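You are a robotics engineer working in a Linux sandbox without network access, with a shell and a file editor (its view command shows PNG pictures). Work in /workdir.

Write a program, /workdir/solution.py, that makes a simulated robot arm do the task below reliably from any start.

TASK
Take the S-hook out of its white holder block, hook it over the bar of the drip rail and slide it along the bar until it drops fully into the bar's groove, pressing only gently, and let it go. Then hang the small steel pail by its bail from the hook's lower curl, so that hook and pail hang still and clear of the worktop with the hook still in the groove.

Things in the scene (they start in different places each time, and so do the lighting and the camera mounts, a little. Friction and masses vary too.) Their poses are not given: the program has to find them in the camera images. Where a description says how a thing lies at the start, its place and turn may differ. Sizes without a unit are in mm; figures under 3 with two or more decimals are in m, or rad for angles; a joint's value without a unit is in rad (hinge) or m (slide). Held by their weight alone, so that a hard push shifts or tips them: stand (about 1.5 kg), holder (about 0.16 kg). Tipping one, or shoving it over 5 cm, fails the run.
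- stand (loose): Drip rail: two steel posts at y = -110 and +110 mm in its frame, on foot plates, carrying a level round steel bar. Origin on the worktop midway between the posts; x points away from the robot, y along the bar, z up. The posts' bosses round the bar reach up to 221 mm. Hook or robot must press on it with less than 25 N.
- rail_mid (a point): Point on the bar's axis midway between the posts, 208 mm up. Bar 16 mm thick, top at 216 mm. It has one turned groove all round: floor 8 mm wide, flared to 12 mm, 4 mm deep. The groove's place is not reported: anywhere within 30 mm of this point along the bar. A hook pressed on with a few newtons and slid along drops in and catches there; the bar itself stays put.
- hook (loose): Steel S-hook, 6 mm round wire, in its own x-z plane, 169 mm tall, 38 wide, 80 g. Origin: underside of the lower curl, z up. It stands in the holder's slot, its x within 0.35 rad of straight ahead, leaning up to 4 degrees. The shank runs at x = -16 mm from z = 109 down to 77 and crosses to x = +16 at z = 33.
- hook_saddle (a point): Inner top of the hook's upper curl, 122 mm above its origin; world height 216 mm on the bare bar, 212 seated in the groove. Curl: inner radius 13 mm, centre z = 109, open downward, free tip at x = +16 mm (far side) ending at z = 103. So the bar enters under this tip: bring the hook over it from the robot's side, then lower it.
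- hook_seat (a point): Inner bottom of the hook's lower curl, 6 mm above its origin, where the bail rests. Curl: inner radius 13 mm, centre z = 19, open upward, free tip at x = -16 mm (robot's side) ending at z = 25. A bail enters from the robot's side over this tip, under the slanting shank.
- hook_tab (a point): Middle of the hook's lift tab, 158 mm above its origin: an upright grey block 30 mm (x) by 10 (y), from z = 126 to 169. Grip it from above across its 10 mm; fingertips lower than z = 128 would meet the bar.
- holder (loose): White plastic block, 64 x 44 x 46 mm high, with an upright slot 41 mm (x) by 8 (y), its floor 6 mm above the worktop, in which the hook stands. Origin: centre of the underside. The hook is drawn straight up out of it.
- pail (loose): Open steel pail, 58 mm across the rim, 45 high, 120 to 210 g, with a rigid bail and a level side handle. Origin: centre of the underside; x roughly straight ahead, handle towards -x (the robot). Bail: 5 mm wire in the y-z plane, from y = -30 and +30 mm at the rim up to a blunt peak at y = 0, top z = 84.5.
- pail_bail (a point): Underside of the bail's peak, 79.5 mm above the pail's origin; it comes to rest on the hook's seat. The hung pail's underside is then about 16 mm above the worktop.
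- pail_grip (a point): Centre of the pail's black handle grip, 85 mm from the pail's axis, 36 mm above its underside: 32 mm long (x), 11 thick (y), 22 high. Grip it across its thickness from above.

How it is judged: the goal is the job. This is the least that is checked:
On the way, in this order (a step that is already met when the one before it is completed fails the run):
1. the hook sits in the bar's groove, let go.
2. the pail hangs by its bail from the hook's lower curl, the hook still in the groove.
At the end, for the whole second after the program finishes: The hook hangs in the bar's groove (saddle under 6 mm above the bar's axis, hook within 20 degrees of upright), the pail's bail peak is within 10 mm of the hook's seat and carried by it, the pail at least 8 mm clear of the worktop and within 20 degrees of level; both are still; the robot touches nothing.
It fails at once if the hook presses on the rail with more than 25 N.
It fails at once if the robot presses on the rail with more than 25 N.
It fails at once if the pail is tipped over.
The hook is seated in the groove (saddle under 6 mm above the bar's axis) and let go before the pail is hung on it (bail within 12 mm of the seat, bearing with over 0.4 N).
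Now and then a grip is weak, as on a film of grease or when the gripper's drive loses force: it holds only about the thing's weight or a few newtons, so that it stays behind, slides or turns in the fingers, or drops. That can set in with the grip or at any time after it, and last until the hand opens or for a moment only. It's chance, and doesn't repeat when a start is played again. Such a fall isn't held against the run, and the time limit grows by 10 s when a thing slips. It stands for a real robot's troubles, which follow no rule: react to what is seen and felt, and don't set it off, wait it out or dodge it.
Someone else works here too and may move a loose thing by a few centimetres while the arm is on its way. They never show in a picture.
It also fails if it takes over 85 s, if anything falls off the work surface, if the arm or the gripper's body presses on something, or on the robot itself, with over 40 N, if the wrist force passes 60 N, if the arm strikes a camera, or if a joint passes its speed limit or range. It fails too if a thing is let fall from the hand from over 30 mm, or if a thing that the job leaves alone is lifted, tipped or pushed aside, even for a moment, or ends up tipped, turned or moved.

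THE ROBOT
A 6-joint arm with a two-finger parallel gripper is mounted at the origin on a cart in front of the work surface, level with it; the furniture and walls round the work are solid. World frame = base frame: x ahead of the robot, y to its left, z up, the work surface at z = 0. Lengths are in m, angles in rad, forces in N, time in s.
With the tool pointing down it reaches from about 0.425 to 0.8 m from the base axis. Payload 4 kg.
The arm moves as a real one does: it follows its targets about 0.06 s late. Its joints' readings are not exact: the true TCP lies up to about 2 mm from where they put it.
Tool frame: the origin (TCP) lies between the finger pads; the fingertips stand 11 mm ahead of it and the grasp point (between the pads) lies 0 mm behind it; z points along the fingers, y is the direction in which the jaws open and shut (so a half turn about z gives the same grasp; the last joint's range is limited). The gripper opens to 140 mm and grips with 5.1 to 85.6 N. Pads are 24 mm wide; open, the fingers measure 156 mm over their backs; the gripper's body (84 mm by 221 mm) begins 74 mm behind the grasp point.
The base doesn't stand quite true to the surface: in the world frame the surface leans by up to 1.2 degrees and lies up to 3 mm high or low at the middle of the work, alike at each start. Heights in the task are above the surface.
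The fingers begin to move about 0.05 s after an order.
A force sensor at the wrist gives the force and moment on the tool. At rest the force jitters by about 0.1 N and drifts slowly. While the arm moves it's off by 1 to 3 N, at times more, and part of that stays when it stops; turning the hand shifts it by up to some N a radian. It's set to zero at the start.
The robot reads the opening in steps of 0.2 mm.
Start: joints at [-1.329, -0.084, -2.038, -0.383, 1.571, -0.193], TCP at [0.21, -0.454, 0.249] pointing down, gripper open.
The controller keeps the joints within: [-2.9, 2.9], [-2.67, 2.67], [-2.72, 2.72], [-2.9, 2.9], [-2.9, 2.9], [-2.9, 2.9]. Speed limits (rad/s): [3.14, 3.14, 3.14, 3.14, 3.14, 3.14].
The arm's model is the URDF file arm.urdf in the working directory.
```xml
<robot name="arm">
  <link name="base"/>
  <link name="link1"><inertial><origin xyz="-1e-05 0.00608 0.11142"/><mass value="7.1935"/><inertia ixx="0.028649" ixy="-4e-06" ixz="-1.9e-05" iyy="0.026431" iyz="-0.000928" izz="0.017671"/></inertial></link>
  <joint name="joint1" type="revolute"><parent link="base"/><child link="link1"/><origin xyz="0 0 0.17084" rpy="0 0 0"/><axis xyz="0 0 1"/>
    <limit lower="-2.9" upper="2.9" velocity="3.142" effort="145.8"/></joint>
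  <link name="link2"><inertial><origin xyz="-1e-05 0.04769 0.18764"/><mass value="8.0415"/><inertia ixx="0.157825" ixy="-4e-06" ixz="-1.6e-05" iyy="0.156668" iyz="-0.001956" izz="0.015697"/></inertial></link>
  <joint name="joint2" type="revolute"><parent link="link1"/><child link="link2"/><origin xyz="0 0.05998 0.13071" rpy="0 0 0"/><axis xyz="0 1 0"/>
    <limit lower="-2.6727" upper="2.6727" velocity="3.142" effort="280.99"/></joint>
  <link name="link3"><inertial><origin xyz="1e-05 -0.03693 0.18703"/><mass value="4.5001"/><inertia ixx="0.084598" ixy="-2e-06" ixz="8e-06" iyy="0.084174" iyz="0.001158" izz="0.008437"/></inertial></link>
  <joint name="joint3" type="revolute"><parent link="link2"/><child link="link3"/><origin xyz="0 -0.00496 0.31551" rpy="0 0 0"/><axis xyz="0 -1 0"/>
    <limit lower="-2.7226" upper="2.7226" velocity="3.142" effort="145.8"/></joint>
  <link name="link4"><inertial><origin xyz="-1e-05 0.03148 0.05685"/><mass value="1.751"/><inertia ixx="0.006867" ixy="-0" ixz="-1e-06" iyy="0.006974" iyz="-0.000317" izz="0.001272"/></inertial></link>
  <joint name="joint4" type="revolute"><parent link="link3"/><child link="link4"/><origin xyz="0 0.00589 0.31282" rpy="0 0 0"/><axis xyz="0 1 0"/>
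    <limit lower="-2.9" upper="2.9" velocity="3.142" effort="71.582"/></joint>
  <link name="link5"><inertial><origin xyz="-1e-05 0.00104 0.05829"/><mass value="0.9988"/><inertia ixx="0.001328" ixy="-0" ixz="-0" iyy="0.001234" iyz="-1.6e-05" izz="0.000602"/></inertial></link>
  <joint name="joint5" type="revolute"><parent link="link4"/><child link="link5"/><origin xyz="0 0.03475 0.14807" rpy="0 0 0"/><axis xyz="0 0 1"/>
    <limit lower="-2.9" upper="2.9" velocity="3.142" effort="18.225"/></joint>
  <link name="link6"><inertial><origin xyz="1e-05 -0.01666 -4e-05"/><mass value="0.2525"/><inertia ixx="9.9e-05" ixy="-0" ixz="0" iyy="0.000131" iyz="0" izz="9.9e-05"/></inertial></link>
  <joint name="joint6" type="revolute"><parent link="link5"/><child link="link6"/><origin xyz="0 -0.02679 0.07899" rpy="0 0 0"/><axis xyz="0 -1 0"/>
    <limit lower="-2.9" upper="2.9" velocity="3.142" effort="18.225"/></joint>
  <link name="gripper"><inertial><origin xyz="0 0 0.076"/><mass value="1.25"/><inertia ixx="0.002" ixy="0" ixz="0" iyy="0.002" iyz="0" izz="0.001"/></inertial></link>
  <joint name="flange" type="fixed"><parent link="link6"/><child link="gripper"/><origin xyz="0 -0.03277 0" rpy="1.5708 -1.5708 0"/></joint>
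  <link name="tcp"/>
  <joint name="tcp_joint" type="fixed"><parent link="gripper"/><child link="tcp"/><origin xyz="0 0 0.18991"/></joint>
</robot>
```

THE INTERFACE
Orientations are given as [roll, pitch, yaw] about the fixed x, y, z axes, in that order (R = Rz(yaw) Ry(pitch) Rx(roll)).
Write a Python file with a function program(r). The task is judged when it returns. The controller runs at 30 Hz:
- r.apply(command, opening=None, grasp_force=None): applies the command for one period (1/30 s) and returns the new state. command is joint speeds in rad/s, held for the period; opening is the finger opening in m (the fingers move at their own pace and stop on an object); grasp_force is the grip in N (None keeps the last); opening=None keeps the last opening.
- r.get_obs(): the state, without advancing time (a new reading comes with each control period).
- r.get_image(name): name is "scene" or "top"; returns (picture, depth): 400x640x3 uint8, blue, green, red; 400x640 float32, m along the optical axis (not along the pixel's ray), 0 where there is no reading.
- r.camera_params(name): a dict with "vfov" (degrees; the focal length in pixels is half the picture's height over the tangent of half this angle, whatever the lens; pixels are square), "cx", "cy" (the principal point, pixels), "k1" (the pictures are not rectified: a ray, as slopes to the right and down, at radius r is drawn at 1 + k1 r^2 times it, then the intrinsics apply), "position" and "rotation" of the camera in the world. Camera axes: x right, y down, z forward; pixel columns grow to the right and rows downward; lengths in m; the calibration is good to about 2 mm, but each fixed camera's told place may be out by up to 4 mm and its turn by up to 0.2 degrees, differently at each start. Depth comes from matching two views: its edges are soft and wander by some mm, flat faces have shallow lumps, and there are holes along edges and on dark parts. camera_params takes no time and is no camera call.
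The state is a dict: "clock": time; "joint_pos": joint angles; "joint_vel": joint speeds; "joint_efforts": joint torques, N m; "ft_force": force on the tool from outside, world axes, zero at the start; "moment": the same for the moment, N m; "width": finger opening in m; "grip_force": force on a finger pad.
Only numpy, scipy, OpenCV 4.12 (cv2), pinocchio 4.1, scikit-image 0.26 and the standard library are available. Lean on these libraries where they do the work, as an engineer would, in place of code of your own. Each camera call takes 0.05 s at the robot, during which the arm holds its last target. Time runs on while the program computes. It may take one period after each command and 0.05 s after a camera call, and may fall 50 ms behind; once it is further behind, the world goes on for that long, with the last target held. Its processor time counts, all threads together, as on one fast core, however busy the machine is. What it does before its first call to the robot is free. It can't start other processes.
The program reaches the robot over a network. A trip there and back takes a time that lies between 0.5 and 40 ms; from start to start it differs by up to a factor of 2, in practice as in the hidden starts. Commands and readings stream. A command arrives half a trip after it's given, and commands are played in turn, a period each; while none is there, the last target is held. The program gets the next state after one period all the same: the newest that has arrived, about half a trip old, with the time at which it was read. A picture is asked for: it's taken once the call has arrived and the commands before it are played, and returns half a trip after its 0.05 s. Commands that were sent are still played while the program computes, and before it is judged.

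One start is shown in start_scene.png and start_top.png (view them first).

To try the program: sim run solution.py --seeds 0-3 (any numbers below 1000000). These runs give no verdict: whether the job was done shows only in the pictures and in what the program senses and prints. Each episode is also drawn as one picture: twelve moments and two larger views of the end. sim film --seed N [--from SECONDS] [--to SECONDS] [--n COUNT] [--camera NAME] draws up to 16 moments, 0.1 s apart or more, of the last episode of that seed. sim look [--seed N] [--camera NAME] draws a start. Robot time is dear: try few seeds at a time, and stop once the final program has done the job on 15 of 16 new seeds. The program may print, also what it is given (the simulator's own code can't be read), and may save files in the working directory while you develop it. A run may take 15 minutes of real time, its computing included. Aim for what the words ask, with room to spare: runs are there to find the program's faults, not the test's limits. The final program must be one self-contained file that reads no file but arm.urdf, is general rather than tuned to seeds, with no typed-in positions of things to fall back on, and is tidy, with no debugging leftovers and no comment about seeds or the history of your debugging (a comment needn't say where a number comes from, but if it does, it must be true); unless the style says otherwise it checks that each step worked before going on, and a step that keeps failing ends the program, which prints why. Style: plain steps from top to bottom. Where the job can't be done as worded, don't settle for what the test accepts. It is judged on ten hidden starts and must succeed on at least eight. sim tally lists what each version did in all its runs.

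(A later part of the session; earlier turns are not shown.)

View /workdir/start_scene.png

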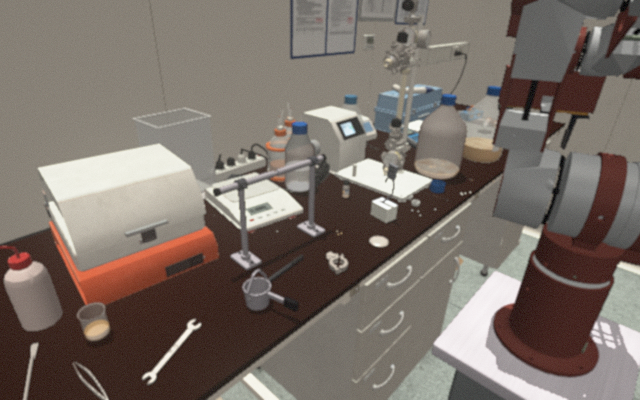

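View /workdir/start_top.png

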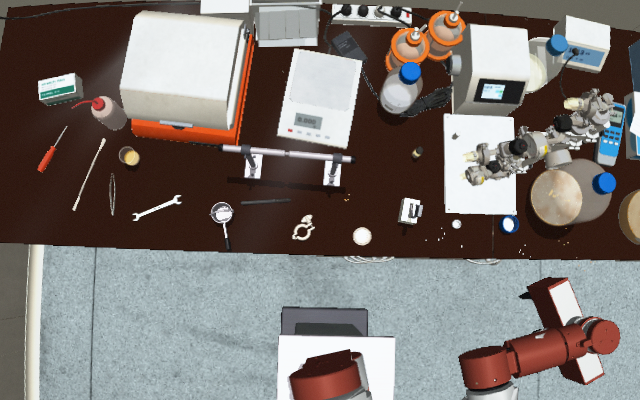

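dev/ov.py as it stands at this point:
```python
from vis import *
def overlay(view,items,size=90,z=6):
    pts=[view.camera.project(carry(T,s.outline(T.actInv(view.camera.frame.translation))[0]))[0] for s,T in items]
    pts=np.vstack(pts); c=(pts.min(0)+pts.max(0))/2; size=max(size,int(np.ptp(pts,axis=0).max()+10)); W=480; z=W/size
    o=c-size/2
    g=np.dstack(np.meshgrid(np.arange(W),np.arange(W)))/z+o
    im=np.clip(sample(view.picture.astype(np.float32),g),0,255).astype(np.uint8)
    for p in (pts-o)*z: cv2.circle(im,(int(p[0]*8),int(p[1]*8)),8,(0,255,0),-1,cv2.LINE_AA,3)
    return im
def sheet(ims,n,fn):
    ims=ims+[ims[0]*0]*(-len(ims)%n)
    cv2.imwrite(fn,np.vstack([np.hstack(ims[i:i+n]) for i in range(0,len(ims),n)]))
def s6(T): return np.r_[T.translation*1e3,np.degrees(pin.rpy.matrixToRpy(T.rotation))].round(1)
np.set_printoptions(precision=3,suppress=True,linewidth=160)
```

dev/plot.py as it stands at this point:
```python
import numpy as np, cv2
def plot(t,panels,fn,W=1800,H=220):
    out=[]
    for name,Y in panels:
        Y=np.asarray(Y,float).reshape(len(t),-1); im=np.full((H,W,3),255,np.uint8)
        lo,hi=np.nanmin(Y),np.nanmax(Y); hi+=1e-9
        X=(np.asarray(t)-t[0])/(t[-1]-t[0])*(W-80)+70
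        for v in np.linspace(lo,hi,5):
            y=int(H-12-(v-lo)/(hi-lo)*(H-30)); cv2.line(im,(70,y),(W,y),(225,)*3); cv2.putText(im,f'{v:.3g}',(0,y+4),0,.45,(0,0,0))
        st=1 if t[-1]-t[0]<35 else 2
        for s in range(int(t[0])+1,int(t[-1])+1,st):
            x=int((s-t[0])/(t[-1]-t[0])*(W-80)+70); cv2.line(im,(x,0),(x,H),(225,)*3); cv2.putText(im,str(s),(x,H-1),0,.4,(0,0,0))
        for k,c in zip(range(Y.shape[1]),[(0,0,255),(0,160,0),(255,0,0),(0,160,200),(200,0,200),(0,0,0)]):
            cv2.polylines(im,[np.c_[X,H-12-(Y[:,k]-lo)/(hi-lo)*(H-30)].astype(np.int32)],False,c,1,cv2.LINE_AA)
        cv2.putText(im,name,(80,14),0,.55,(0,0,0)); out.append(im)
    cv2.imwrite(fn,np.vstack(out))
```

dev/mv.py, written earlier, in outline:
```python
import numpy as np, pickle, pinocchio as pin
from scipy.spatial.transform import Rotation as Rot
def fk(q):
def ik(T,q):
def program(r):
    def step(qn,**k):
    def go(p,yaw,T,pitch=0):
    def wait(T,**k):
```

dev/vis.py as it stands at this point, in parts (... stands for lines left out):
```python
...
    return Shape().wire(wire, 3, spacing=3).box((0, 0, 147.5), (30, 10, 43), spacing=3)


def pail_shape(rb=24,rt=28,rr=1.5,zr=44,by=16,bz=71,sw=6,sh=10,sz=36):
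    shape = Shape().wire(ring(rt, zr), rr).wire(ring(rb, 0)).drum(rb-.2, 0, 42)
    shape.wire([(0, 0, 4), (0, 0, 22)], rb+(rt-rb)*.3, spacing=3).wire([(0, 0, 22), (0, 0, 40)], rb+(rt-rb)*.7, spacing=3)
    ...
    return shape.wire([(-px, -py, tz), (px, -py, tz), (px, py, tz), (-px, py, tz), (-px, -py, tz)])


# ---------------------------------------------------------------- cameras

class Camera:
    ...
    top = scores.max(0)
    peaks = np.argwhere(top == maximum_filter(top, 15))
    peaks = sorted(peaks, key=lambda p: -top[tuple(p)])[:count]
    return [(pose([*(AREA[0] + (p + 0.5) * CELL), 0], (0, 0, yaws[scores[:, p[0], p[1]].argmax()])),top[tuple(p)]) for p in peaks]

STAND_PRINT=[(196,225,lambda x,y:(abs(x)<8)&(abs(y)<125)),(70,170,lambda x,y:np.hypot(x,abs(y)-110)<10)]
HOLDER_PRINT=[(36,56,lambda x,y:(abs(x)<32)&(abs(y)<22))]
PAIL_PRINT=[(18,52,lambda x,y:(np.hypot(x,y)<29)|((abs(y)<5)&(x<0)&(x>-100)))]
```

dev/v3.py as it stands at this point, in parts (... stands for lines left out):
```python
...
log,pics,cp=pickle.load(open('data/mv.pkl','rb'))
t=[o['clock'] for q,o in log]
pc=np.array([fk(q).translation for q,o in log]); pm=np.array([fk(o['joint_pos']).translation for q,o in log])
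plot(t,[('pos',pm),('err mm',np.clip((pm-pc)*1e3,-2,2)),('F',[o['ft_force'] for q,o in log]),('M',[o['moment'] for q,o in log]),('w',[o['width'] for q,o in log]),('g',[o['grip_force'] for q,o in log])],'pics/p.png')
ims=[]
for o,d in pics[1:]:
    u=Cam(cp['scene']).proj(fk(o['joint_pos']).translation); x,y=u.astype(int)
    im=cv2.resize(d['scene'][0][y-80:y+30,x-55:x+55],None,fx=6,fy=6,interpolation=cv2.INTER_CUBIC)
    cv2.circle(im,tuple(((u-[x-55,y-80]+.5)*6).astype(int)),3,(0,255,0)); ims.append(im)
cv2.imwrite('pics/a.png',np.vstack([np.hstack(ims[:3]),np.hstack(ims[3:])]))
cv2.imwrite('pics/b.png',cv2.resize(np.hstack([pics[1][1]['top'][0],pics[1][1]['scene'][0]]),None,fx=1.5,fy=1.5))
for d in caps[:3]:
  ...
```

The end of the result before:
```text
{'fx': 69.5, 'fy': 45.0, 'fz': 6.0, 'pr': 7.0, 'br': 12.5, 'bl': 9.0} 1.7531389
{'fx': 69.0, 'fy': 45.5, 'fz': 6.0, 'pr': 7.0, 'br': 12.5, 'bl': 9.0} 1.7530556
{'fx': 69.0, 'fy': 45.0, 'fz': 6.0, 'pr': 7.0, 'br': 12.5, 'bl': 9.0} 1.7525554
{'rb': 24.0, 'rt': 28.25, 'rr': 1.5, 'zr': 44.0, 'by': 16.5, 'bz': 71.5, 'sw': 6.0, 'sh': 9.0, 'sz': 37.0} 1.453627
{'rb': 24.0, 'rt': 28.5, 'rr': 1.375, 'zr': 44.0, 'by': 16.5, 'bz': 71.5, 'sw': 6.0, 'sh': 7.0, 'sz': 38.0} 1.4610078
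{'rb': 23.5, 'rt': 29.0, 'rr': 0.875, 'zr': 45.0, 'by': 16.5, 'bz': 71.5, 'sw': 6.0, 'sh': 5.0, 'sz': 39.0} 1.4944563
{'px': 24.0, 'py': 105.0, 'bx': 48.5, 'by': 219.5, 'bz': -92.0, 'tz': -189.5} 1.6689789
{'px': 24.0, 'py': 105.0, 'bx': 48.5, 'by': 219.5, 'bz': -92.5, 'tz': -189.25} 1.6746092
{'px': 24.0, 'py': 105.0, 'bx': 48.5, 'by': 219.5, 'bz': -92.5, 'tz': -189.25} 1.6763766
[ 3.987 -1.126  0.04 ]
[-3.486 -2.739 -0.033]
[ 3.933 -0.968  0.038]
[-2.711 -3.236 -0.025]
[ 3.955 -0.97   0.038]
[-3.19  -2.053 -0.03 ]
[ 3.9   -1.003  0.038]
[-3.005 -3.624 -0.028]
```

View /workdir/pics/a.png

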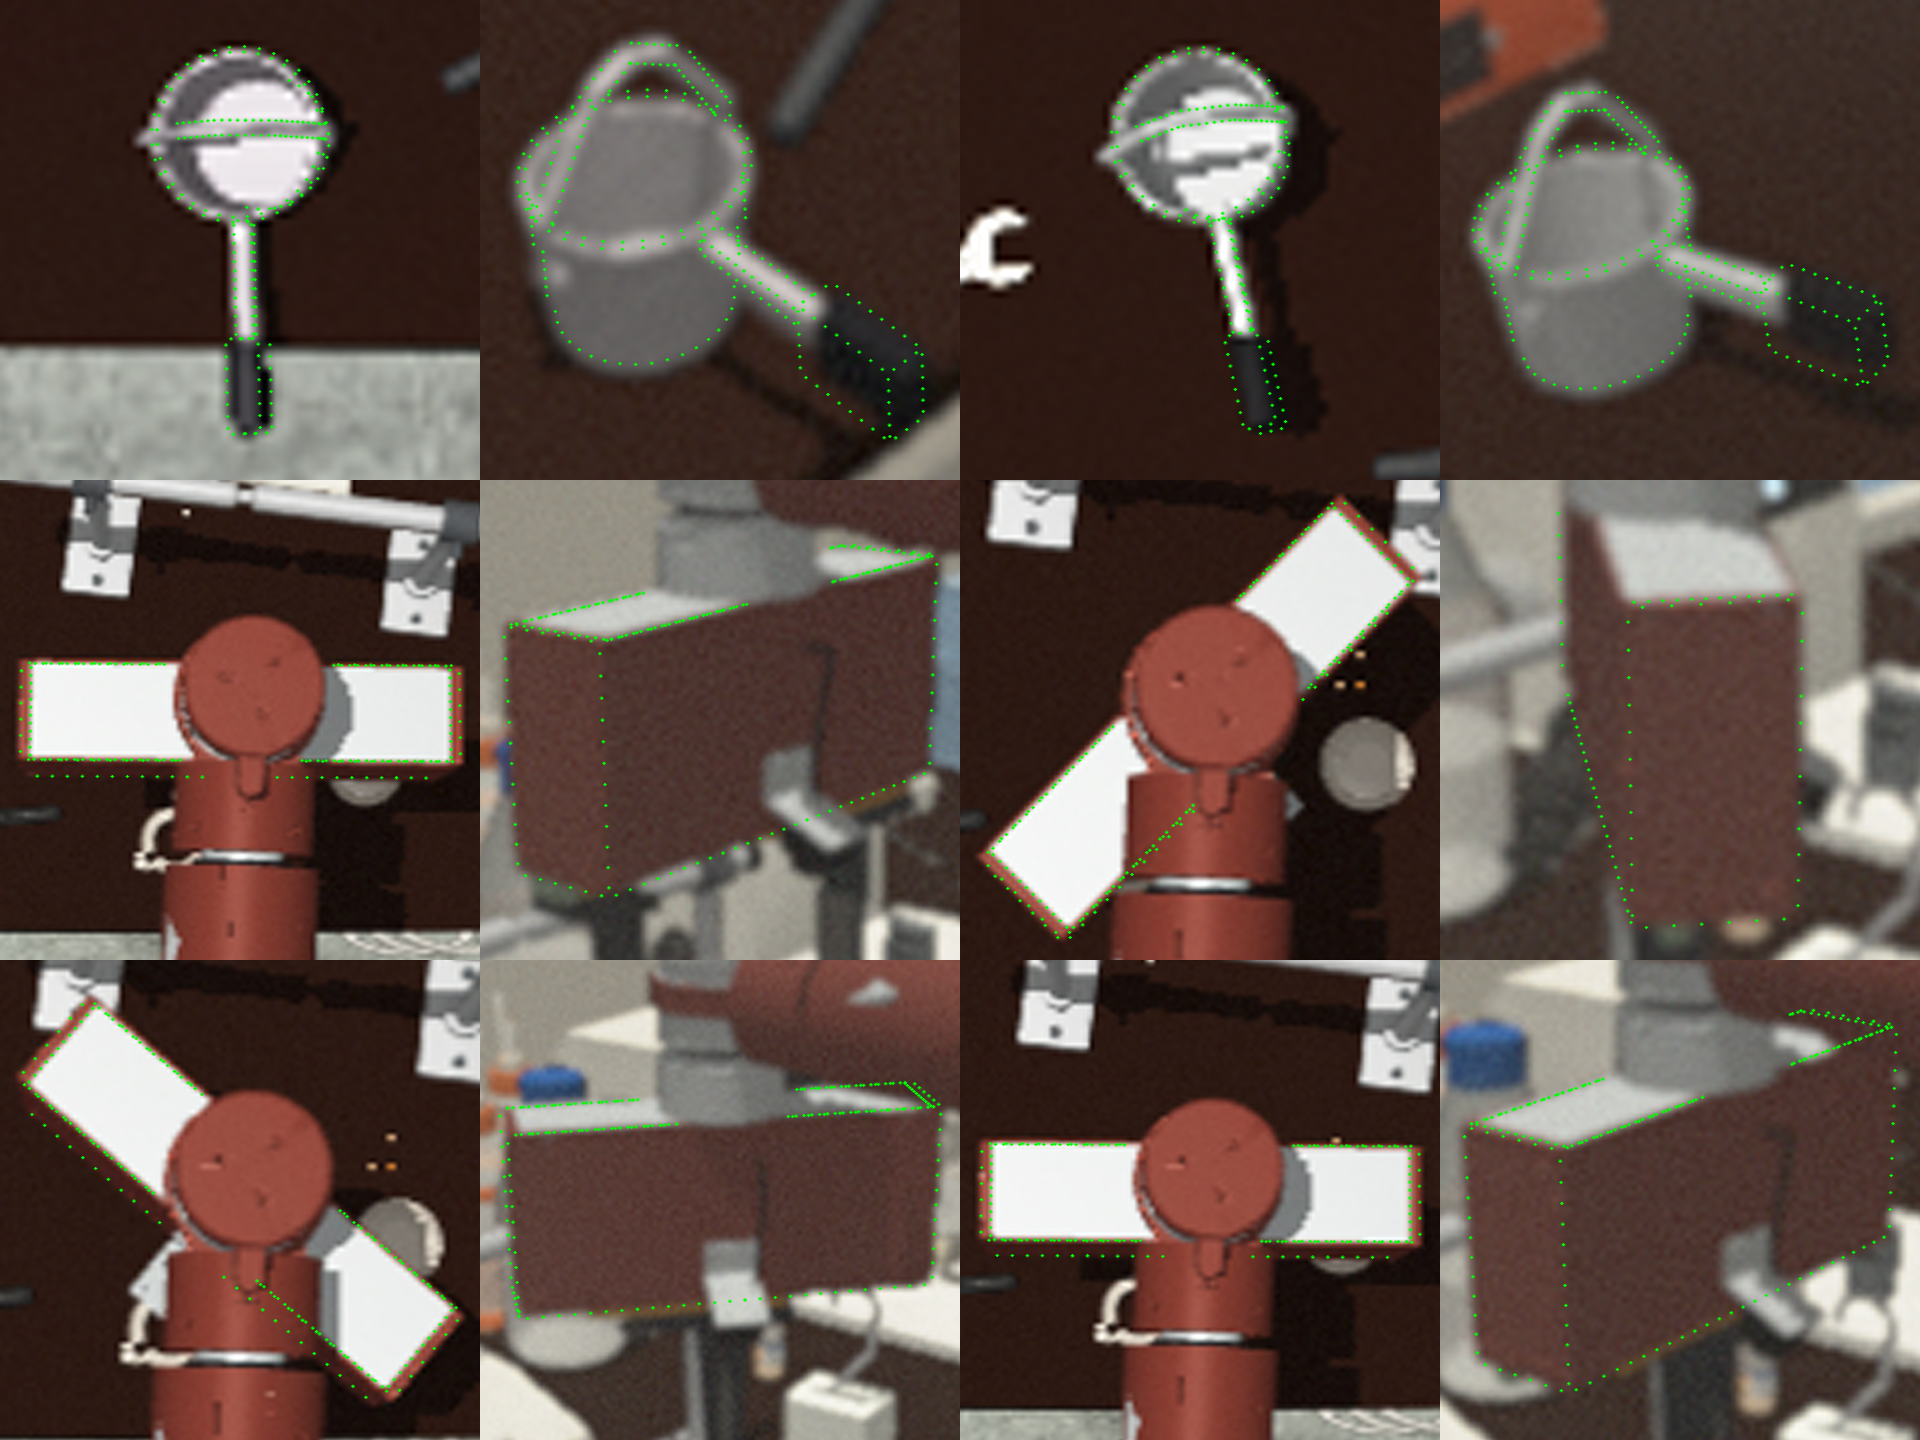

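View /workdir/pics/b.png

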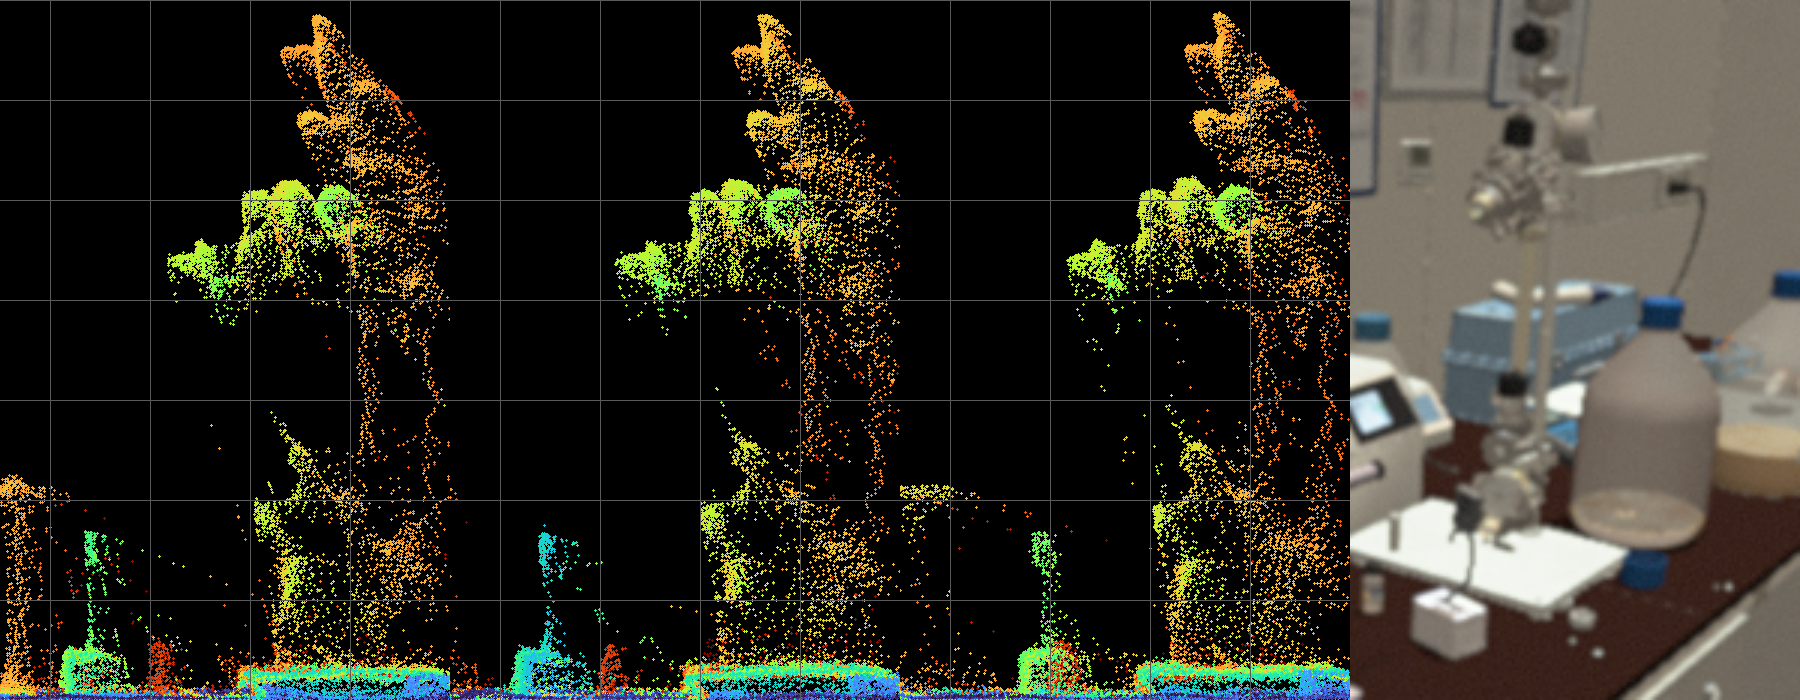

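```bash
cd /workdir; python3 - <<'E'
v=open('dev/vis.py').read()
a=v.index('def pail_shape'); b=v.index('# ---------------------------------------------------------------- cameras')
shapes='''def pail_shape():
    shape = Shape().wire(ring(28.2, 44), 1.4).wire(ring(24, 0)).drum(23.8, 0, 42)
    shape.wire([(0, 0, 4), (0, 0, 22)], 25.2, spacing=3).wire([(0, 0, 22), (0, 0, 40)], 27, spacing=3)
    shape.wire([(0, -30, 45), (0, -16.5, 71.5), (0, 0, 82), (0, 16.5, 71.5), (0, 30, 45)], 2.5, spacing=3)
    return shape.box((-49, 0, 36), (40, 6, 10), spacing=3).box((-85, 0, 36), (32, 11, 22))


def stand_shape():
    shape = Shape().wire([(0, -95, 208), (0, 95, 208)], 8, spacing=6)
    for y in (-110, 110):
        shape.wire([(0, y, 20), (0, y, 190)], 7, spacing=8).wire([(0, y - 9, 208), (0, y + 9, 208)], 12.5)
        shape.box((0, y, 3), (69.5, 45.5, 6), spacing=6)
    return shape


def hand_shape():
    """The gripper's body and the white plate on its back, in the tool frame."""
    plate = [(24 * i, 105 * j, -189.7) for i, j in ((-1, -1), (1, -1), (1, 1), (-1, 1), (-1, -1))]
    return Shape().box((0, 0, -141), (48.5, 219.5, 97), spacing=8).wire(plate).drum(38, -280, -190)


HAND, STAND, PAIL, HOOK = hand_shape(), stand_shape(), pail_shape(), hook_shape()
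HOLDER = Shape().box((0, 0, 23), (64, 44, 46))
HOOK_IN_SLOT = hook_shape().block((0, 0, 17), (64, 44, 46))


'''
v=v[:a]+shapes+v[b:v.index('STAND_PRINT')]
v=v.replace('''[(pose([*(AREA[0] + (p + 0.5) * CELL), 0], (0, 0, yaws[scores[:, p[0], p[1]].argmax()])),top[tuple(p)]) for p in peaks]''','''[pose([*(AREA[0] + (p + 0.5) * CELL), 0], (0, 0, yaws[scores[:, p[0], p[1]].argmax()])) for p in peaks]''')
v+='''
FOOTPRINTS = {
    STAND: [(196, 225, lambda x, y: (abs(x) < 8) & (abs(y) < 125)), (70, 170, lambda x, y: np.hypot(x, abs(y) - 110) < 10)],
    HOLDER: [(36, 56, lambda x, y: (abs(x) < 32) & (abs(y) < 22))],
    PAIL: [(18, 52, lambda x, y: (np.hypot(x, y) < 29) | ((abs(y) < 5) & (x < 0) & (x > -100)))]}


def find(views, shape, axes="xyY"):
    cloud = np.vstack([v.cloud() for v in views])
    cloud = cloud[(cloud[:, 2] > 0.015) & (cloud[:, 2] < 0.23)]
    guesses = search(cloud, FOOTPRINTS[shape], np.arange(-0.48, 0.49, 0.08), 1 if shape is STAND else 3)
    spread = [0.012, 0.012, 0.08 if shape is STAND else 0.3, 0.006][:len(axes)]
    return max((fit(views, shape, nudge(g, axes), spread) for g in guesses), key=lambda found: found[1])


def find_groove(top, stand):
    """Place of the groove along the bar: where the bar looks unlike itself on either side."""
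    along = np.arange(-55, 56)
    strip = np.array([[(x, y, 208) for x in np.arange(-8, 8.1, 2)] for y in along]) * MM
    colours = gaussian_filter1d(sample(top.picture, top.camera.project(carry(stand, strip))[0]), 2, axis=0)
    sides = [np.abs(colours - np.roll(colours, step, axis=0)) for step in (-12, 12)]
    oddness = gaussian_filter1d(np.minimum(*sides).mean((1, 2)), 2) * (np.abs(along) <= 34)
    return along[oddness.argmax()] * MM


class Eyes:
    def __init__(self, r):
        self.r = r
        self.cameras = {name: Camera(r.camera_params(name)) for name in ("top", "scene")}

    def look(self, names=("top", "scene"), before=None):
        views = []
        for name in names:
            shots = [self.r.get_image(name) for _ in range(2 if name == "scene" else 1)]
            picture = sum(p.astype(np.float32) for p, _ in shots) / len(shots)
            views.append(View(self.cameras[name], picture, shots[0][1]))
        for view in views:
            view.before = next((b.picture for b in before or () if b.camera is view.camera), None)
        return views

    def register(self, tool):
        for view in self.look():
            camera = view.camera
            sight = unit(tool.act(np.array([0, 0, -0.17])) - camera.frame.translation)
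            right = unit(np.cross(camera.frame.rotation[:, 1], sight))
            across = np.array([right, np.cross(sight, right)])
            seen, support = fit([view], HAND, lambda shift: pose(shift @ across) * tool, (0.01, 0.01))
            camera.frame = pose(tool.translation - seen.translation) * camera.frame
            print('reg', (tool.translation - seen.translation)*1e3, support)

    def rebase(self, frame):
        for camera in self.cameras.values():
            camera.frame = frame.inverse() * camera.frame


# ---------------------------------------------------------------- arm
RATE = 30
DOWN = pose(rpy=(np.pi, 0, 0))


class Arm:
    def __init__(self, r):
        self.r = r
        self.model = pin.buildModelFromUrdf("arm.urdf")
        self.data = self.model.createData()
        self.tcp = self.model.getFrameId("tcp")
        self.base = pose()
        self.state = r.get_obs()
        self.joints = np.array(self.state["joint_pos"])
        self.zero = np.zeros(3)

    def forward(self, joints):
        pin.framesForwardKinematics(self.model, self.data, joints)
        return self.base * self.data.oMf[self.tcp]

    def inverse(self, tool, joints):
        for _ in range(40):
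            error = pin.log6(self.forward(joints).actInv(tool)).vector
            if np.linalg.norm(error) < 1e-6:
                break
            jacobian = pin.computeFrameJacobian(self.model, self.data, joints, self.tcp)
            joints = joints + np.clip(np.linalg.solve(jacobian, error), -0.3, 0.3)
        return joints

    @property
    def target(self):
        return self.forward(self.joints)

    @property
    def tool(self):
        return self.forward(np.array(self.state["joint_pos"]))

    @property
    def force(self):
        return self.base.rotation @ self.state["ft_force"] - self.zero

    def step(self, tool=None, **grip):
        joints = self.joints if tool is None else self.inverse(tool, self.joints)
        speeds = (joints - self.joints) * RATE
        speeds /= max(1, np.abs(speeds).max() / 2.4)
        self.joints = self.joints + speeds / RATE
        self.state = self.r.apply(speeds, **grip)

    def wait(self, seconds, **grip):
        for _ in range(round(seconds * RATE)):
            self.step(**grip)

    def tare(self):
        readings = []
        for _ in range(8):
            self.step()
            readings.append(self.force)
        self.zero = self.zero + np.mean(readings, axis=0)

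    def move(self, *waypoints, speed=0.25):
        frames = [self.target, *waypoints]
        turns = [pin.log3(a.rotation.T @ b.rotation) for a, b in zip(frames, frames[1:])]
        legs = [max(np.linalg.norm(b.translation - a.translation), 0.2 * np.linalg.norm(w), 1e-6)
                for a, b, w in zip(frames, frames[1:], turns)]
        for a, b, turn, leg in zip(frames, frames[1:], turns, legs):
            count = int(RATE * max(1.5 * leg / speed, np.sqrt(6 * leg / 1.2))) + 1
            for s in np.arange(1, count + 1) / count:
                s = s * s * (3 - 2 * s)
                self.step(pin.SE3(a.rotation @ pin.exp3(s * turn), a.translation + s * (b.translation - a.translation)))


def shifted(frame, x=0, y=0, z=0):
    return pose((x * MM, y * MM, z * MM)) * frame


def at(x=0, y=0, z=0, pitch=0):
    return pose((x * MM, y * MM, z * MM), (0, pitch, 0))


def s6(T): return np.r_[T.translation*1e3,np.degrees(pin.rpy.matrixToRpy(T.rotation))].round(1)

def program(r):
    np.set_printoptions(precision=2,suppress=True)
    cv2.setNumThreads(1)
    arm, eyes = Arm(r), Eyes(r)
    first = eyes.look()
    park = at(440, 50, 210) * DOWN
    arm.wait(.03,opening=0.044, grasp_force=60)
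    arm.move(pose((.38,-.22,.26),(np.pi,0,-.3)), park, speed=.45)
    arm.wait(0.4)
    arm.joints = np.array(arm.state["joint_pos"])
    eyes.register(arm.tool)
    planes=[fit_plane(v.cloud()) for v in first]; print(np.array(planes)*1e3)
    slope_x, slope_y, height = np.mean(planes, axis=0)
    bench = pose((0, 0, height - 0.55 * slope_x), (slope_y, -slope_x, 0))
    eyes.rebase(bench)
    stand, s = find(first, STAND, "xyYz"); print('stand', s6(stand), s)
    level = pose((0, 0, stand.translation[2])); eyes.rebase(level); stand = level.inverse() * stand
    arm.base = (bench * level).inverse(); print('bench',s6(bench*level))
    groove = find_groove(first[0], stand)/MM; print('groove', groove)
    for S in (STAND,HOLDER,PAIL):
        T,s=find(first,S); print(s6(T),s, [s6(fit([v],S,nudge(T,'xyY'),(.005,.005,.05))[0])-s6(T) for v in first], s6(fit(first,S,nudge(T,'xyzY'),(.005,.005,.005,.05))[0])-s6(T))
    holder,s = find(first,HOLDER)
    hook,s = fit(first,HOOK_IN_SLOT,nudge(holder*at(z=6),'xRPY',(0,0,.019)),(.002,.06,.09,.05)); print('hook',s6(holder.inverse()*hook),s)
    tab = holder.actInv(hook*at(z=154)).translation/MM
    lean = np.clip((np.hypot(*holder.translation[:2])-.43)/.25,0,.35)
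    grip = holder*at(tab[0],0,160,-lean)*DOWN
    arm.move(shifted(grip,z=45))
    arm.wait(.2)
    V=eyes.look()
    T,s=fit(V,HOLDER,nudge(holder,'xyY'),(.01,.01,.1)); print('holder again',s6(T)-s6(holder),s)
    arm.move(grip,speed=.08); arm.wait(.1); arm.tare()
    arm.wait(.6,opening=0); print('width',arm.state['width'],arm.force)
    upright = holder*at(z=6)
    pitch = pin.rpy.matrixToRpy(holder.actInv(hook).rotation)[1]
    held = arm.tool.inverse()*upright*at(z=19,pitch=pitch)*at(z=-19)
    arm.move(shifted(grip,z=52),speed=.08); arm.wait(.2); print(arm.force)
    def put(hook): return hook*held.inverse()
    now = stand.actInv(arm.target*held).translation/MM
    y0=groove-14*np.sign(groove+.01)
    arm.move(put(stand*at(min(now[0],-55),now[1],123)),put(stand*at(-50,y0,123))); arm.wait(.3)
    V=eyes.look(before=first)
    T,s=fit(V[1:],HOOK,nudge(arm.tool*held,'xzP',(0,0,.154)),(.01,.01,.2)); print('in hand',s6((arm.tool*held).actInv(T)),s)
    held=arm.tool.inverse()*T
    T,s=fit(V,STAND,nudge(stand,'xyY'),(.01,.01,.1)); print('stand again',s6(T)-s6(stand),s)
    arm.move(put(stand*at(0,y0,123)),put(stand*at(0,y0,98)),speed=.06); arm.wait(.2); arm.tare()
    p=np.array([0,y0,98.])
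    while arm.force[2]<1 and p[2]>88:
        p[2]-=3/RATE; arm.step(put(stand*at(*p)))
    print('touch',p,arm.state['clock']); arm.wait(.6); print(arm.force)
    d=np.sign(groove-y0); z0=p[2]
    for i in range(200):
        f=stand.rotation.T@arm.force
        if f[2]>1 : p[1]+=d*5/RATE
        p[2]+=np.clip((f[2]-3)*.6,-3,3)/RATE
        arm.step(put(stand*at(*p)))
        if f[1]*d<-3.5 or (p[1]-groove)*d>2: break
    print('slid',p,z0-p[2],arm.state['clock']); arm.wait(.5)
    p[1]-=d*1.5;p[2]+=.3; arm.move(put(stand*at(*p)),speed=.01)
    arm.wait(.5,opening=.044)
    arm.move(shifted(arm.target,z=45),park); arm.wait(.2)
    hang=stand*at(0,p[1],90)
    for i in range(3):
        V=eyes.look(before=first)
        hook,s=fit(V,HOOK,nudge(hang,'xyzRPY',(0,0,.122)),(.003,.008,.005,.1,.2,.3)); print('hung',s6(hang.actInv(hook*at(z=122))),s)
        arm.wait(.2)
    V=eyes.look(); pail,s=find(V,PAIL); print('pail',s6(pail),s)
    grip=pail*at(-85,0,37)*DOWN
    arm.move(shifted(grip,z=170),shifted(grip,z=40)); arm.wait(.2)
    V=eyes.look()
    T,s=fit(V,PAIL,nudge(pail,'xyY'),(.01,.01,.1)); print('pail again',s6(T)-s6(pail),s)
    arm.move(grip,speed=.08); arm.wait(.1); arm.tare()
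    arm.wait(.6,opening=0,grasp_force=80); print('width',arm.state['width'],arm.force)
    held=arm.tool.inverse()*pail
    arm.move(shifted(grip,z=36),speed=.08); arm.wait(.2); print(arm.force)
    now = stand.actInv(arm.target*held).translation/MM
    seat=stand.actInv(hook*at(z=19)).translation/MM; print('seat',seat)
    def bail(x,z): return put(stand*at(seat[0]+x,seat[1],seat[2]-19+z-82))
    arm.move(put(stand*at(min(now[0],-58),now[1],36)),bail(-55,28),speed=.2); arm.wait(.3)
    V=eyes.look(before=first)
    T,s=fit(V,PAIL,nudge(arm.tool*held,'xyzPY',(-.085,0,.036)),(.005,.005,.005,.2,.05)); print('in hand',s6((arm.tool*held).actInv(T)),s)
    held=arm.tool.inverse()*T
    hook,s=fit(V,HOOK,nudge(hang,'xyzRPY',(0,0,.122)),(.003,.008,.005,.1,.2,.3)); print('hung',s6(hang.actInv(hook*at(z=122))),s)
    seat=stand.actInv(hook*at(z=19)).translation/MM; print('seat',seat)
    arm.move(bail(-30,29.5),bail(-19.7,33.8),bail(-12,36.5),bail(-3,35),speed=.04)
    eyes.look()
    p=np.array([0,seat[1],21.]); arm.move(put(stand*at(*p)),speed=.04); arm.wait(.2); arm.tare()
    while arm.force[2]<1 and p[2]>10:
        p[2]-=3/RATE; arm.step(put(stand*at(*p)))
    print('touch',p,arm.state['clock']); arm.wait(.4); print(arm.force)
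    arm.wait(.6,opening=.044)
    arm.move(shifted(arm.target,x=-20,z=60),park)
    for i in range(8):
        V=eyes.look(before=first)
        T,s=fit(V,PAIL,nudge(stand*at(0,p[1],16),'xyzRPY',(0,0,.08)),(.005,.005,.005,.2,.3,.3)); print('hung pail',arm.r.get_obs()['clock'],s6(stand.actInv(T*at(z=79.5))),s)
'''
open('solution.py','w').write(v)
E
cat > dev/wrap_head.py <<'E'

import pickle as _pk, time as _time
_LOG=dict(steps=[],fits=[],shots=[]); _program=program; _fit=fit; _look=Eyes.look
def fit(views,shape,*a,**k):
    out=_fit(views,shape,*a,**k)
    name=[n for n,v in globals().items() if v is shape]
    _LOG['fits'].append((_LOG['steps'][-1][0]['clock'] if _LOG['steps'] else 0,name[0] if name else '?',[(v.idx,v.camera.frame.copy()) for v in views],out[0].copy(),out[1]))
    return out
def _l(self,*a,**k):
    vs=_look(self,*a,**k)
    for v in vs:
        v.idx=len(_LOG['shots']); _LOG['shots'].append(([n for n,c in self.cameras.items() if c is v.camera][0],v.picture,v.depth,self.r.get_obs(),v.camera.frame.copy()))
    return vs
Eyes.look=_l
_step=Arm.step
def _s(self,*a,**k):
    _step(self,*a,**k); _LOG['steps'].append((self.state,self.joints.copy(),self.force,self.base))
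Arm.step=_s
def program(r):
    try: _program(r)
    finally:
        _LOG['cams']={n:r.camera_params(n) for n in ('top','scene')}
        _LOG['shots']=[(n,np.rint(p).astype(np.uint8),d,o,f) for n,p,d,o,f in _LOG['shots']]
        key='%04d'%(int(abs(_LOG['cams']['top']['position'][0])*1e7)%10000); print('LOG',key)
        _pk.dump(_LOG,open(f'/workdir/data/log_{key}.pkl','wb'))
E
cat > dev/run.sh <<'E'
#!/bin/bash
cd /workdir; cat solution.py $2 dev/wrap_head.py > dev/wrapped.py; sim run dev/wrapped.py --seeds $1
E
chmod +x dev/run.sh
cat > dev/show.py <<'E'
import sys,os,pickle; os.chdir('/workdir'); sys.path.insert(0,'/workdir')
import solution as S, numpy as np, pinocchio as pin
from ov import overlay,sheet,s6
from plot import plot
def load(key): return pickle.load(open(f'data/log_{key}.pkl','rb'))
def view(L,i,frame=None):
    n,p,d,o,f=L['shots'][i]; c=S.Camera(L['cams'][n]); c.frame=frame if frame is not None else f
    return S.View(c,p.astype(np.float32),d)
if __name__=='__main__':
    import cv2
    L=load(sys.argv[1]); t0,t1=(float(x) for x in sys.argv[2:4]) if len(sys.argv)>3 else (0,999)
    from mv import fk
    st=[s for s in L['steps'] if t0<=s[0]['clock']<=t1]; t=[s[0]['clock'] for s in st]
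    pm=np.array([(s[3]*fk(s[0]['joint_pos'])).translation for s in st])*1e3; pc=np.array([(s[3]*fk(s[1])).translation for s in st])*1e3
    plot(t,[('x',np.c_[pm[:,0],pc[:,0]]),('y',np.c_[pm[:,1],pc[:,1]]),('z',np.c_[pm[:,2],pc[:,2]]),('F',[s[2] for s in st]),('M',[s[0]['moment'] for s in st]),('w',[min(s[0]['width']*1e3,14) for s in st]),('g',[s[0]['grip_force'] for s in st])],'pics/p.png',H=190)
    ims=[]
    for tt,name,vs,T,s in L['fits']:
        if t0<=tt<=t1 and (len(sys.argv)<5 or name in sys.argv[4].split(',')):
            for i,f in vs:
                im=cv2.resize(overlay(view(L,i,f),[(getattr(S,name),T)],60),(400,400),interpolation=cv2.INTER_AREA); cv2.putText(im,f'{tt:.1f} {name} {s:.2f}',(5,18),0,.6,(0,255,255),2); ims.append(im)
    if ims: sheet(ims[:20],5,'pics/a.png')
E
dev/run.sh 0
```

```text
seed 0: stopped at 44.47 s: the program stopped with an error, or used up its computing time (44.47 s, 0.98 s of it while the program computed)
  peaks (forces smoothed over 0.04 s; joint_speed as a share of its limit): {'wrist_N': 6.1, 'joint_speed': 0.33}
  printed:
    Traceback (most recent call last):
      File "/workdir/dev/wrapped.py", line 493, in program
        _pk.dump(_LOG,open(f'/workdir/data/log_{key}.pkl','wb'))
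        ~~~~~~~~^^^^^^^^^^^^^^^^^^^^^^^^^^^^^^^^^^^^^^^^^^^^^^^^
    OSError: [Errno 27] File too large
    reg [-3.62  0.93 -0.4 ] 1.4710939
    reg [3.59 2.52 0.43] 0.70764816
    [[  3.69 -12.42   4.82]
     [  5.35  -8.92   0.75]]
    stand [621.5  46.6   0.3   0.    0.   -6.8] 0.8817851
    bench [-0.   0.   0.6 -0.6 -0.3  0. ]
    groove 20.0
    [621.5  46.6   0.    0.    0.   -6.8] 0.8861783 [array([ 0.6,  0.2,  0. ,  0. ,  0. , -0.1]), array([-0.2, -0.5,  0. ,  0. ,  0. , -0.1])] [-0.2  0.2  0.2  0.   0.   0. ]
    [ 541.2 -135.9    0.     0.    -0.     5.8] 1.1086727 [array([ 0.6,  0.4,  0. ,  0. ,  0. , -0.5]), array([-2.2,  2.8,  0. ,  0. ,  0. , -0.3])] [ 0.5 -0.2 -2.1  0.   0.  -0.2]
    [546.1 375.3   0.    0.   -0.   12.5] 0.59906524 [array([-0.3,  0.3,  0. ,  0. ,  0. ,  0.4]), array([ 1.5, -0.7,  0. ,  0. ,  0. , -0.3])] [0.  0.3 1.4 0.  0.  0.1]
    hook [ 1.8 -0.   6.1 -0.1 -6.7  0.2] 0.71866995
    holder again [-0.2  1.1  0.   0.   0.  -1.6] 0.9778632
    width 0.009672 [ 0.15  0.34 -0.26]
    [-0.05  0.08 -1.4 ]
    in hand [-1.4  0.   0.4 -0.   0.6 -0. ] 0.3393049
    stand again [-6.8  0.8  0.   0.   0.  -0.3] 0.15281321
    touch [ 0.   6.  94.4] 14.7833
    [-1.83 -0.17  3.08]
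    slid [ 0.   22.   90.33] 4.065491452460336 20.8833
    hung [ -0.5   0.8 122.7  -0.4   1.6  -2. ] 0.6101867
    hung [ -0.2   0.7 122.4  -0.3   1.4  -1.6] 0.6107713
    hung [ -0.3   0.7 122.5  -0.3   1.5  -1.7] 0.6077981
    pail [546.2 375.3   0.    0.   -0.   12.7] 0.59591776
    pail again [ 0.   0.   0.   0.   0.  -0.6] 0.4917181
    width 0.010602 [-0.62 -0.14  0.47]
    [-0.38 -0.36 -1.93]
    seat [ -3.07  20.77 109.52]
    in hand [-1.1  0.1 -0.7 -0.  -0.6 -0.1] 0.3626672
    hung [ -0.2   0.7 119.2  -0.3   4.5  -3.4] 0.698994
    seat [ -8.34  21.24 106.56]
    touch [ 0.   21.24 16.4 ] 40.0833
    [-0.13  0.17  2.02]
    hung pail 42.7 [-0.9 21.8 95.9 -0.6 -2.1 -0.8] 0.5681279
    hung pail 42.95 [-1.  21.8 96.  -0.6 -2.1 -1. ] 0.55651754
    hung pail 43.2 [-0.8 21.5 95.9 -0.2 -2.  -1. ] 0.5424802
    hung pail 43.45 [-0.6 21.5 95.7 -0.6 -1.5 -1.3] 0.5617687
    hung pail 43.7 [-0.9 22.  95.9 -0.8 -1.9 -0.9] 0.5532725
    hung pail 43.95 [-0.8 21.7 95.9 -0.6 -2.  -0.9] 0.55738026
    hung pail 44.2 [-0.7 21.5 95.9 -0.5 -1.9 -1.3] 0.5529386
    hung pail 44.45 [-1.  21.8 95.7 -0.9 -1.9 -1.2] 0.54482114
    LOG 5042
seed 0 drawn, picture: /workdir/pics/film_8_0.png
1 run
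```

View /workdir/pics/film_8_0.png

```bash
cd /workdir; ls -la data; rm data/log_*; python3 - <<'E'
s=open('dev/wrap_head.py').read()
s=s.replace("""        _LOG['shots']=[(n,np.rint(p).astype(np.uint8),d,o,f) for n,p,d,o,f in _LOG['shots']]
""","").replace("""        _pk.dump(_LOG,""","""        sh=[(n,np.rint(p).astype(np.uint8),(d*1e4).clip(0,65000).astype(np.uint16),o,f) for n,p,d,o,f in _LOG.pop('shots')]; _LOG['parts']=(len(sh)+9)//10
        for i in range(_LOG['parts']): _pk.dump(sh[i*10:i*10+10],open(f'/workdir/data/shots_{key}_{i}.pkl','wb'))
        _pk.dump(_LOG,""")
open('dev/wrap_head.py','w').write(s)
s=open('dev/show.py').read()
s=s.replace("def load(key): return pickle.load(open(f'data/log_{key}.pkl','rb'))","""def load(key):
    L=pickle.load(open(f'data/log_{key}.pkl','rb')); L['shots']=[x for i in range(L['parts']) for x in pickle.load(open(f'data/shots_{key}_{i}.pkl','rb'))]
    return L""").replace("p.astype(np.float32),d)","p.astype(np.float32),d.astype(np.float32)/1e4)")
open('dev/show.py','w').write(s)
E
df -h . ; dev/run.sh 1,5
```

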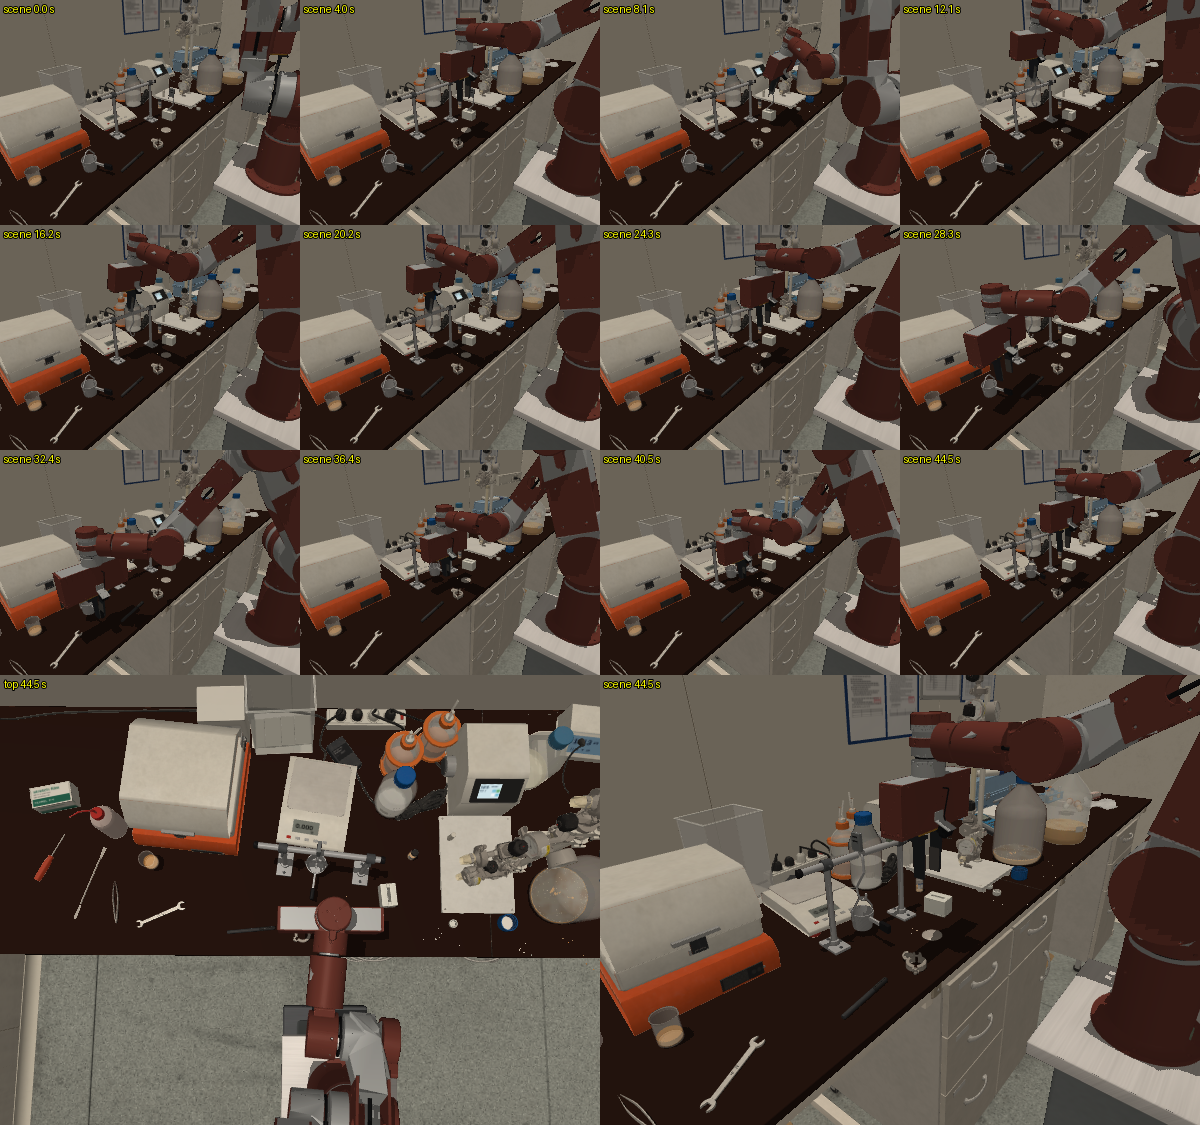

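```text
total 300460
drwxr-xr-x 2 agent agent     4096 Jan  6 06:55 .
drwxr-xr-x 5 agent agent     4096 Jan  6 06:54 ..
-rw-r--r-- 1 agent agent 21505736 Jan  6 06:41 cap_1799217691.922.pkl
-rw-r--r-- 1 agent agent 21505736 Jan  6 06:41 cap_1799217693.213.pkl
-rw-r--r-- 1 agent agent 21505736 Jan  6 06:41 cap_1799217693.273.pkl
-rw-r--r-- 1 agent agent 21505736 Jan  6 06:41 cap_1799217694.252.pkl
-rw-r--r-- 1 agent agent 21505736 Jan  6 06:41 cap_1799217709.848.pkl
-rw-r--r-- 1 agent agent 21505736 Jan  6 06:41 cap_1799217710.841.pkl
-rw-r--r-- 1 agent agent 86027764 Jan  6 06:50 keep.pkl
-rw-r--r-- 1 agent agent 67108864 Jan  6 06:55 log_5042.pkl
-rw-r--r-- 1 agent agent 25474258 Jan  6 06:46 mv.pkl
Filesystem      Size  Used Avail Use% Mounted on
/dev/vda        252G  2.2G   79G   3% /
seed 1: ran (44.63 s, 0.78 s of it while the program computed)
  peaks (forces smoothed over 0.04 s; joint_speed as a share of its limit): {'wrist_N': 4.16, 'joint_speed': 0.36}
  printed:
    reg [ 1.11 -2.78  0.28] 1.427136
    reg [-0.54 -0.93  2.39] 0.76172996
    [[  2.52 -10.82   5.29]
     [  7.44  -9.6    3.48]]
    stand [584.7 159.1   0.8   0.   -0.    6.1] 0.83047664
    bench [-0.   0.   2.5 -0.6 -0.3  0. ]
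    groove -11.0
    [584.7 159.2   0.    0.   -0.    6.1] 0.8295078 [array([0., 0., 0., 0., 0., 0.]), array([0.1, 0. , 0. , 0. , 0. , 0.2])] [-0.1 -0.1  0.   0.   0.   0. ]
    [521.4 359.3   0.    0.    0.   -1.8] 1.0511312 [array([-0.1,  0.4,  0. ,  0. ,  0. ,  0.4]), array([ 0.1, -0.2,  0. ,  0. ,  0. , -0.6])] [-0.3  0.   0.3  0.   0.   0. ]
    [519.8 -89.7   0.    0.    0.   -4.1] 0.579661 [array([0. , 0.2, 0. , 0. , 0. , 0.4]), array([ 1.6, -2.3,  0. ,  0. ,  0. ,  0.3])] [-0.2  0.4  1.7  0.   0.   0.4]
    hook [ 1.4  0.   6.1  0.1 -6.4 -0.6] 0.44961184
    holder again [-0.4  0.4  0.   0.   0.  -0.5] 0.9918944
    width 0.009672 [ 0.26 -0.54 -0.23]
    [ 0.23  0.17 -1.12]
    in hand [-0.9  0.  -1.5  0.   0.7 -0. ] 0.5752585
    stand again [-17.5  -2.1   0.    0.    0.   -0.3] 0.024210691
    touch [ 0.   3.  92.4] 15.8083
    [-0.79 -0.02  2.69]
    slid [  0.   -13.17  88.3 ] 4.103074820700684 22.1083
    hung [ -1.4  -0.3 120.7  -0.2  -4.7  -0.1] 0.68106985
    hung [ -1.4  -0.4 120.7  -0.3  -4.8   0.2] 0.6883664
    hung [ -1.2  -0.2 120.7  -0.2  -4.6  -0.3] 0.67843664
    pail [520.5 -91.5   0.    0.    0.   -3.2] 0.48170322
    pail again [-0.7  1.9  0.   0.   0.   0.1] 0.49367183
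    width 0.010602 [-0.66 -0.02  0.53]
    [ 0.24  0.36 -1.57]
    seat [  7.08 -12.34 108.05]
    in hand [ 0.8  2.1  0.8 -0.  -1.1  0.3] 0.40364188
    hung [ -1.3  -0.4 121.   -0.2  -4.6  -0.3] 0.649603
    seat [  7.05 -12.45 108.31]
    touch [  0.   -12.45  17.8 ] 38.95
    [-0.03  0.06  2.03]
    hung pail 41.5833 [  2.  -12.4  96.5  -1.4  -2.6  -2.1] 0.49175727
    hung pail 41.8083 [  1.8 -12.2  96.8  -1.3  -3.   -1.7] 0.49510765
    hung pail 42.0333 [  1.7 -12.1  96.8  -1.6  -2.7  -1.8] 0.49554998
    hung pail 42.2583 [  1.7 -12.3  96.6  -1.5  -2.7  -2. ] 0.49618155
    hung pail 42.4833 [  1.9 -12.3  96.6  -1.5  -2.8  -2.1] 0.49588847
    hung pail 42.7 [  1.7 -12.1  96.8  -1.5  -2.8  -1.8] 0.50058365
    hung pail 42.925 [  1.7 -12.1  96.7  -1.4  -2.9  -1.6] 0.50144655
    hung pail 43.15 [  1.8 -12.1  96.7  -1.4  -2.8  -1.6] 0.49038666
    LOG 7746
seed 5: ran (44.27 s, 0.81 s of it while the program computed)
  peaks (forces smoothed over 0.04 s; joint_speed as a share of its limit): {'wrist_N': 4.31, 'joint_speed': 0.43}
  printed:
    reg [ 0.04  1.09 -0.07] 1.5916411
    reg [-3.15 -1.8  -1.72] 0.7990614
    [[  4.76 -10.43  -1.21]
     [  9.1  -12.6    2.76]]
    stand [587.5  86.2   4.1   0.    0.   -3. ] 0.9301612
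    bench [-0.   0.   1.  -0.7 -0.4  0. ]
    groove -26.0
    [587.7  86.6   0.    0.    0.   -2.8] 0.918878 [array([-0.2,  0. ,  0. ,  0. ,  0. , -0.1]), array([ 1. , -1.3,  0. ,  0. ,  0. ,  0. ])] [-0.3 -0.4  0.3  0.   0.  -0.1]
    [ 549.3 -195.4    0.     0.     0.   -13.1] 1.0126663 [array([-0.1,  0. ,  0. ,  0. ,  0. ,  0. ]), array([ 0.9,  1.1,  0. ,  0. ,  0. , -0.1])] [ 0.4  0.1 -0.6  0.   0.   0.2]
    [569.8 286.8   0.    0.    0.   -8. ] 0.6712193 [array([-0.6, -0.7,  0. ,  0. ,  0. , -0.3]), array([0.2, 0.6, 0. , 0. , 0. , 0.1])] [ 0.   0.1 -0.4  0.   0.   0. ]
    hook [ 2.2  0.   6.1  0.1 -6.9 -0. ] 0.6861016
    holder again [1.2 0.7 0.  0.  0.  0.6] 0.7049274
    width 0.009672 [-0.05 -0.21 -0.19]
    [ 0.    0.07 -0.56]
    in hand [-0.3  0.  -0.2 -0.   1.2 -0. ] 0.40698326
    stand again [-11.8   1.1   0.    0.    0.   -1.9] 0.096089005
    touch [  0.  -12.   93.6] 15.4083
    [-0.51  0.15  2.74]
    slid [  0.  -28.   89.6] 3.9987656355722976 21.575
    hung [ -1.2  -1.2 120.4  -0.4  -5.5  -3.4] 0.5764196
    hung [ -1.2  -1.1 120.4  -0.4  -5.3  -3. ] 0.5783929
    hung [ -1.   -1.3 120.4  -0.3  -5.1  -3.4] 0.5857008
    pail [570.1 287.    0.    0.    0.   -7.7] 0.6731326
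    pail again [ 0.2 -0.1  0.   0.   0.   1.1] 0.5355203
    width 0.010602 [ 0.21  0.17 -0.03]
    [-0.33 -0.15 -2.33]
    seat [  8.15 -28.9  107.78]
    in hand [-1.2  2.1  0.5 -0.  -0.7  0.7] 0.41244203
    hung [ -1.   -1.2 119.9  -0.4  -5.5  -3.5] 0.6003551
    seat [  8.81 -28.98 107.33]
    touch [  0.   -28.98  18.2 ] 38.8083
    [ 0.02 -0.    1.99]
    hung pail 41.3333 [  1.2 -27.7  97.7  -0.2  -1.5  -0.7] 0.56255746
    hung pail 41.55 [  1.6 -28.4  97.3   1.2  -1.8  -0.8] 0.557165
    hung pail 41.775 [  1.6 -28.3  97.4   0.2  -1.8  -1.6] 0.56983376
    hung pail 41.9917 [  1.4 -28.   97.3   0.2  -2.2  -1.4] 0.5707843
    hung pail 42.2083 [  1.6 -27.9  97.5   0.2  -1.5  -1. ] 0.5668405
    hung pail 42.4333 [  1.5 -28.3  97.6   0.3  -1.3  -1.3] 0.57040435
    hung pail 42.65 [  1.6 -28.   97.    0.1  -2.1  -1. ] 0.57061785
    hung pail 42.8667 [  1.8 -28.2  97.6   0.3  -1.3  -1.1] 0.5691562
    LOG 1494
seed 1 drawn, picture: /workdir/pics/film_10_1.png
seed 5 drawn, picture: /workdir/pics/film_10_5.png
2 run
```

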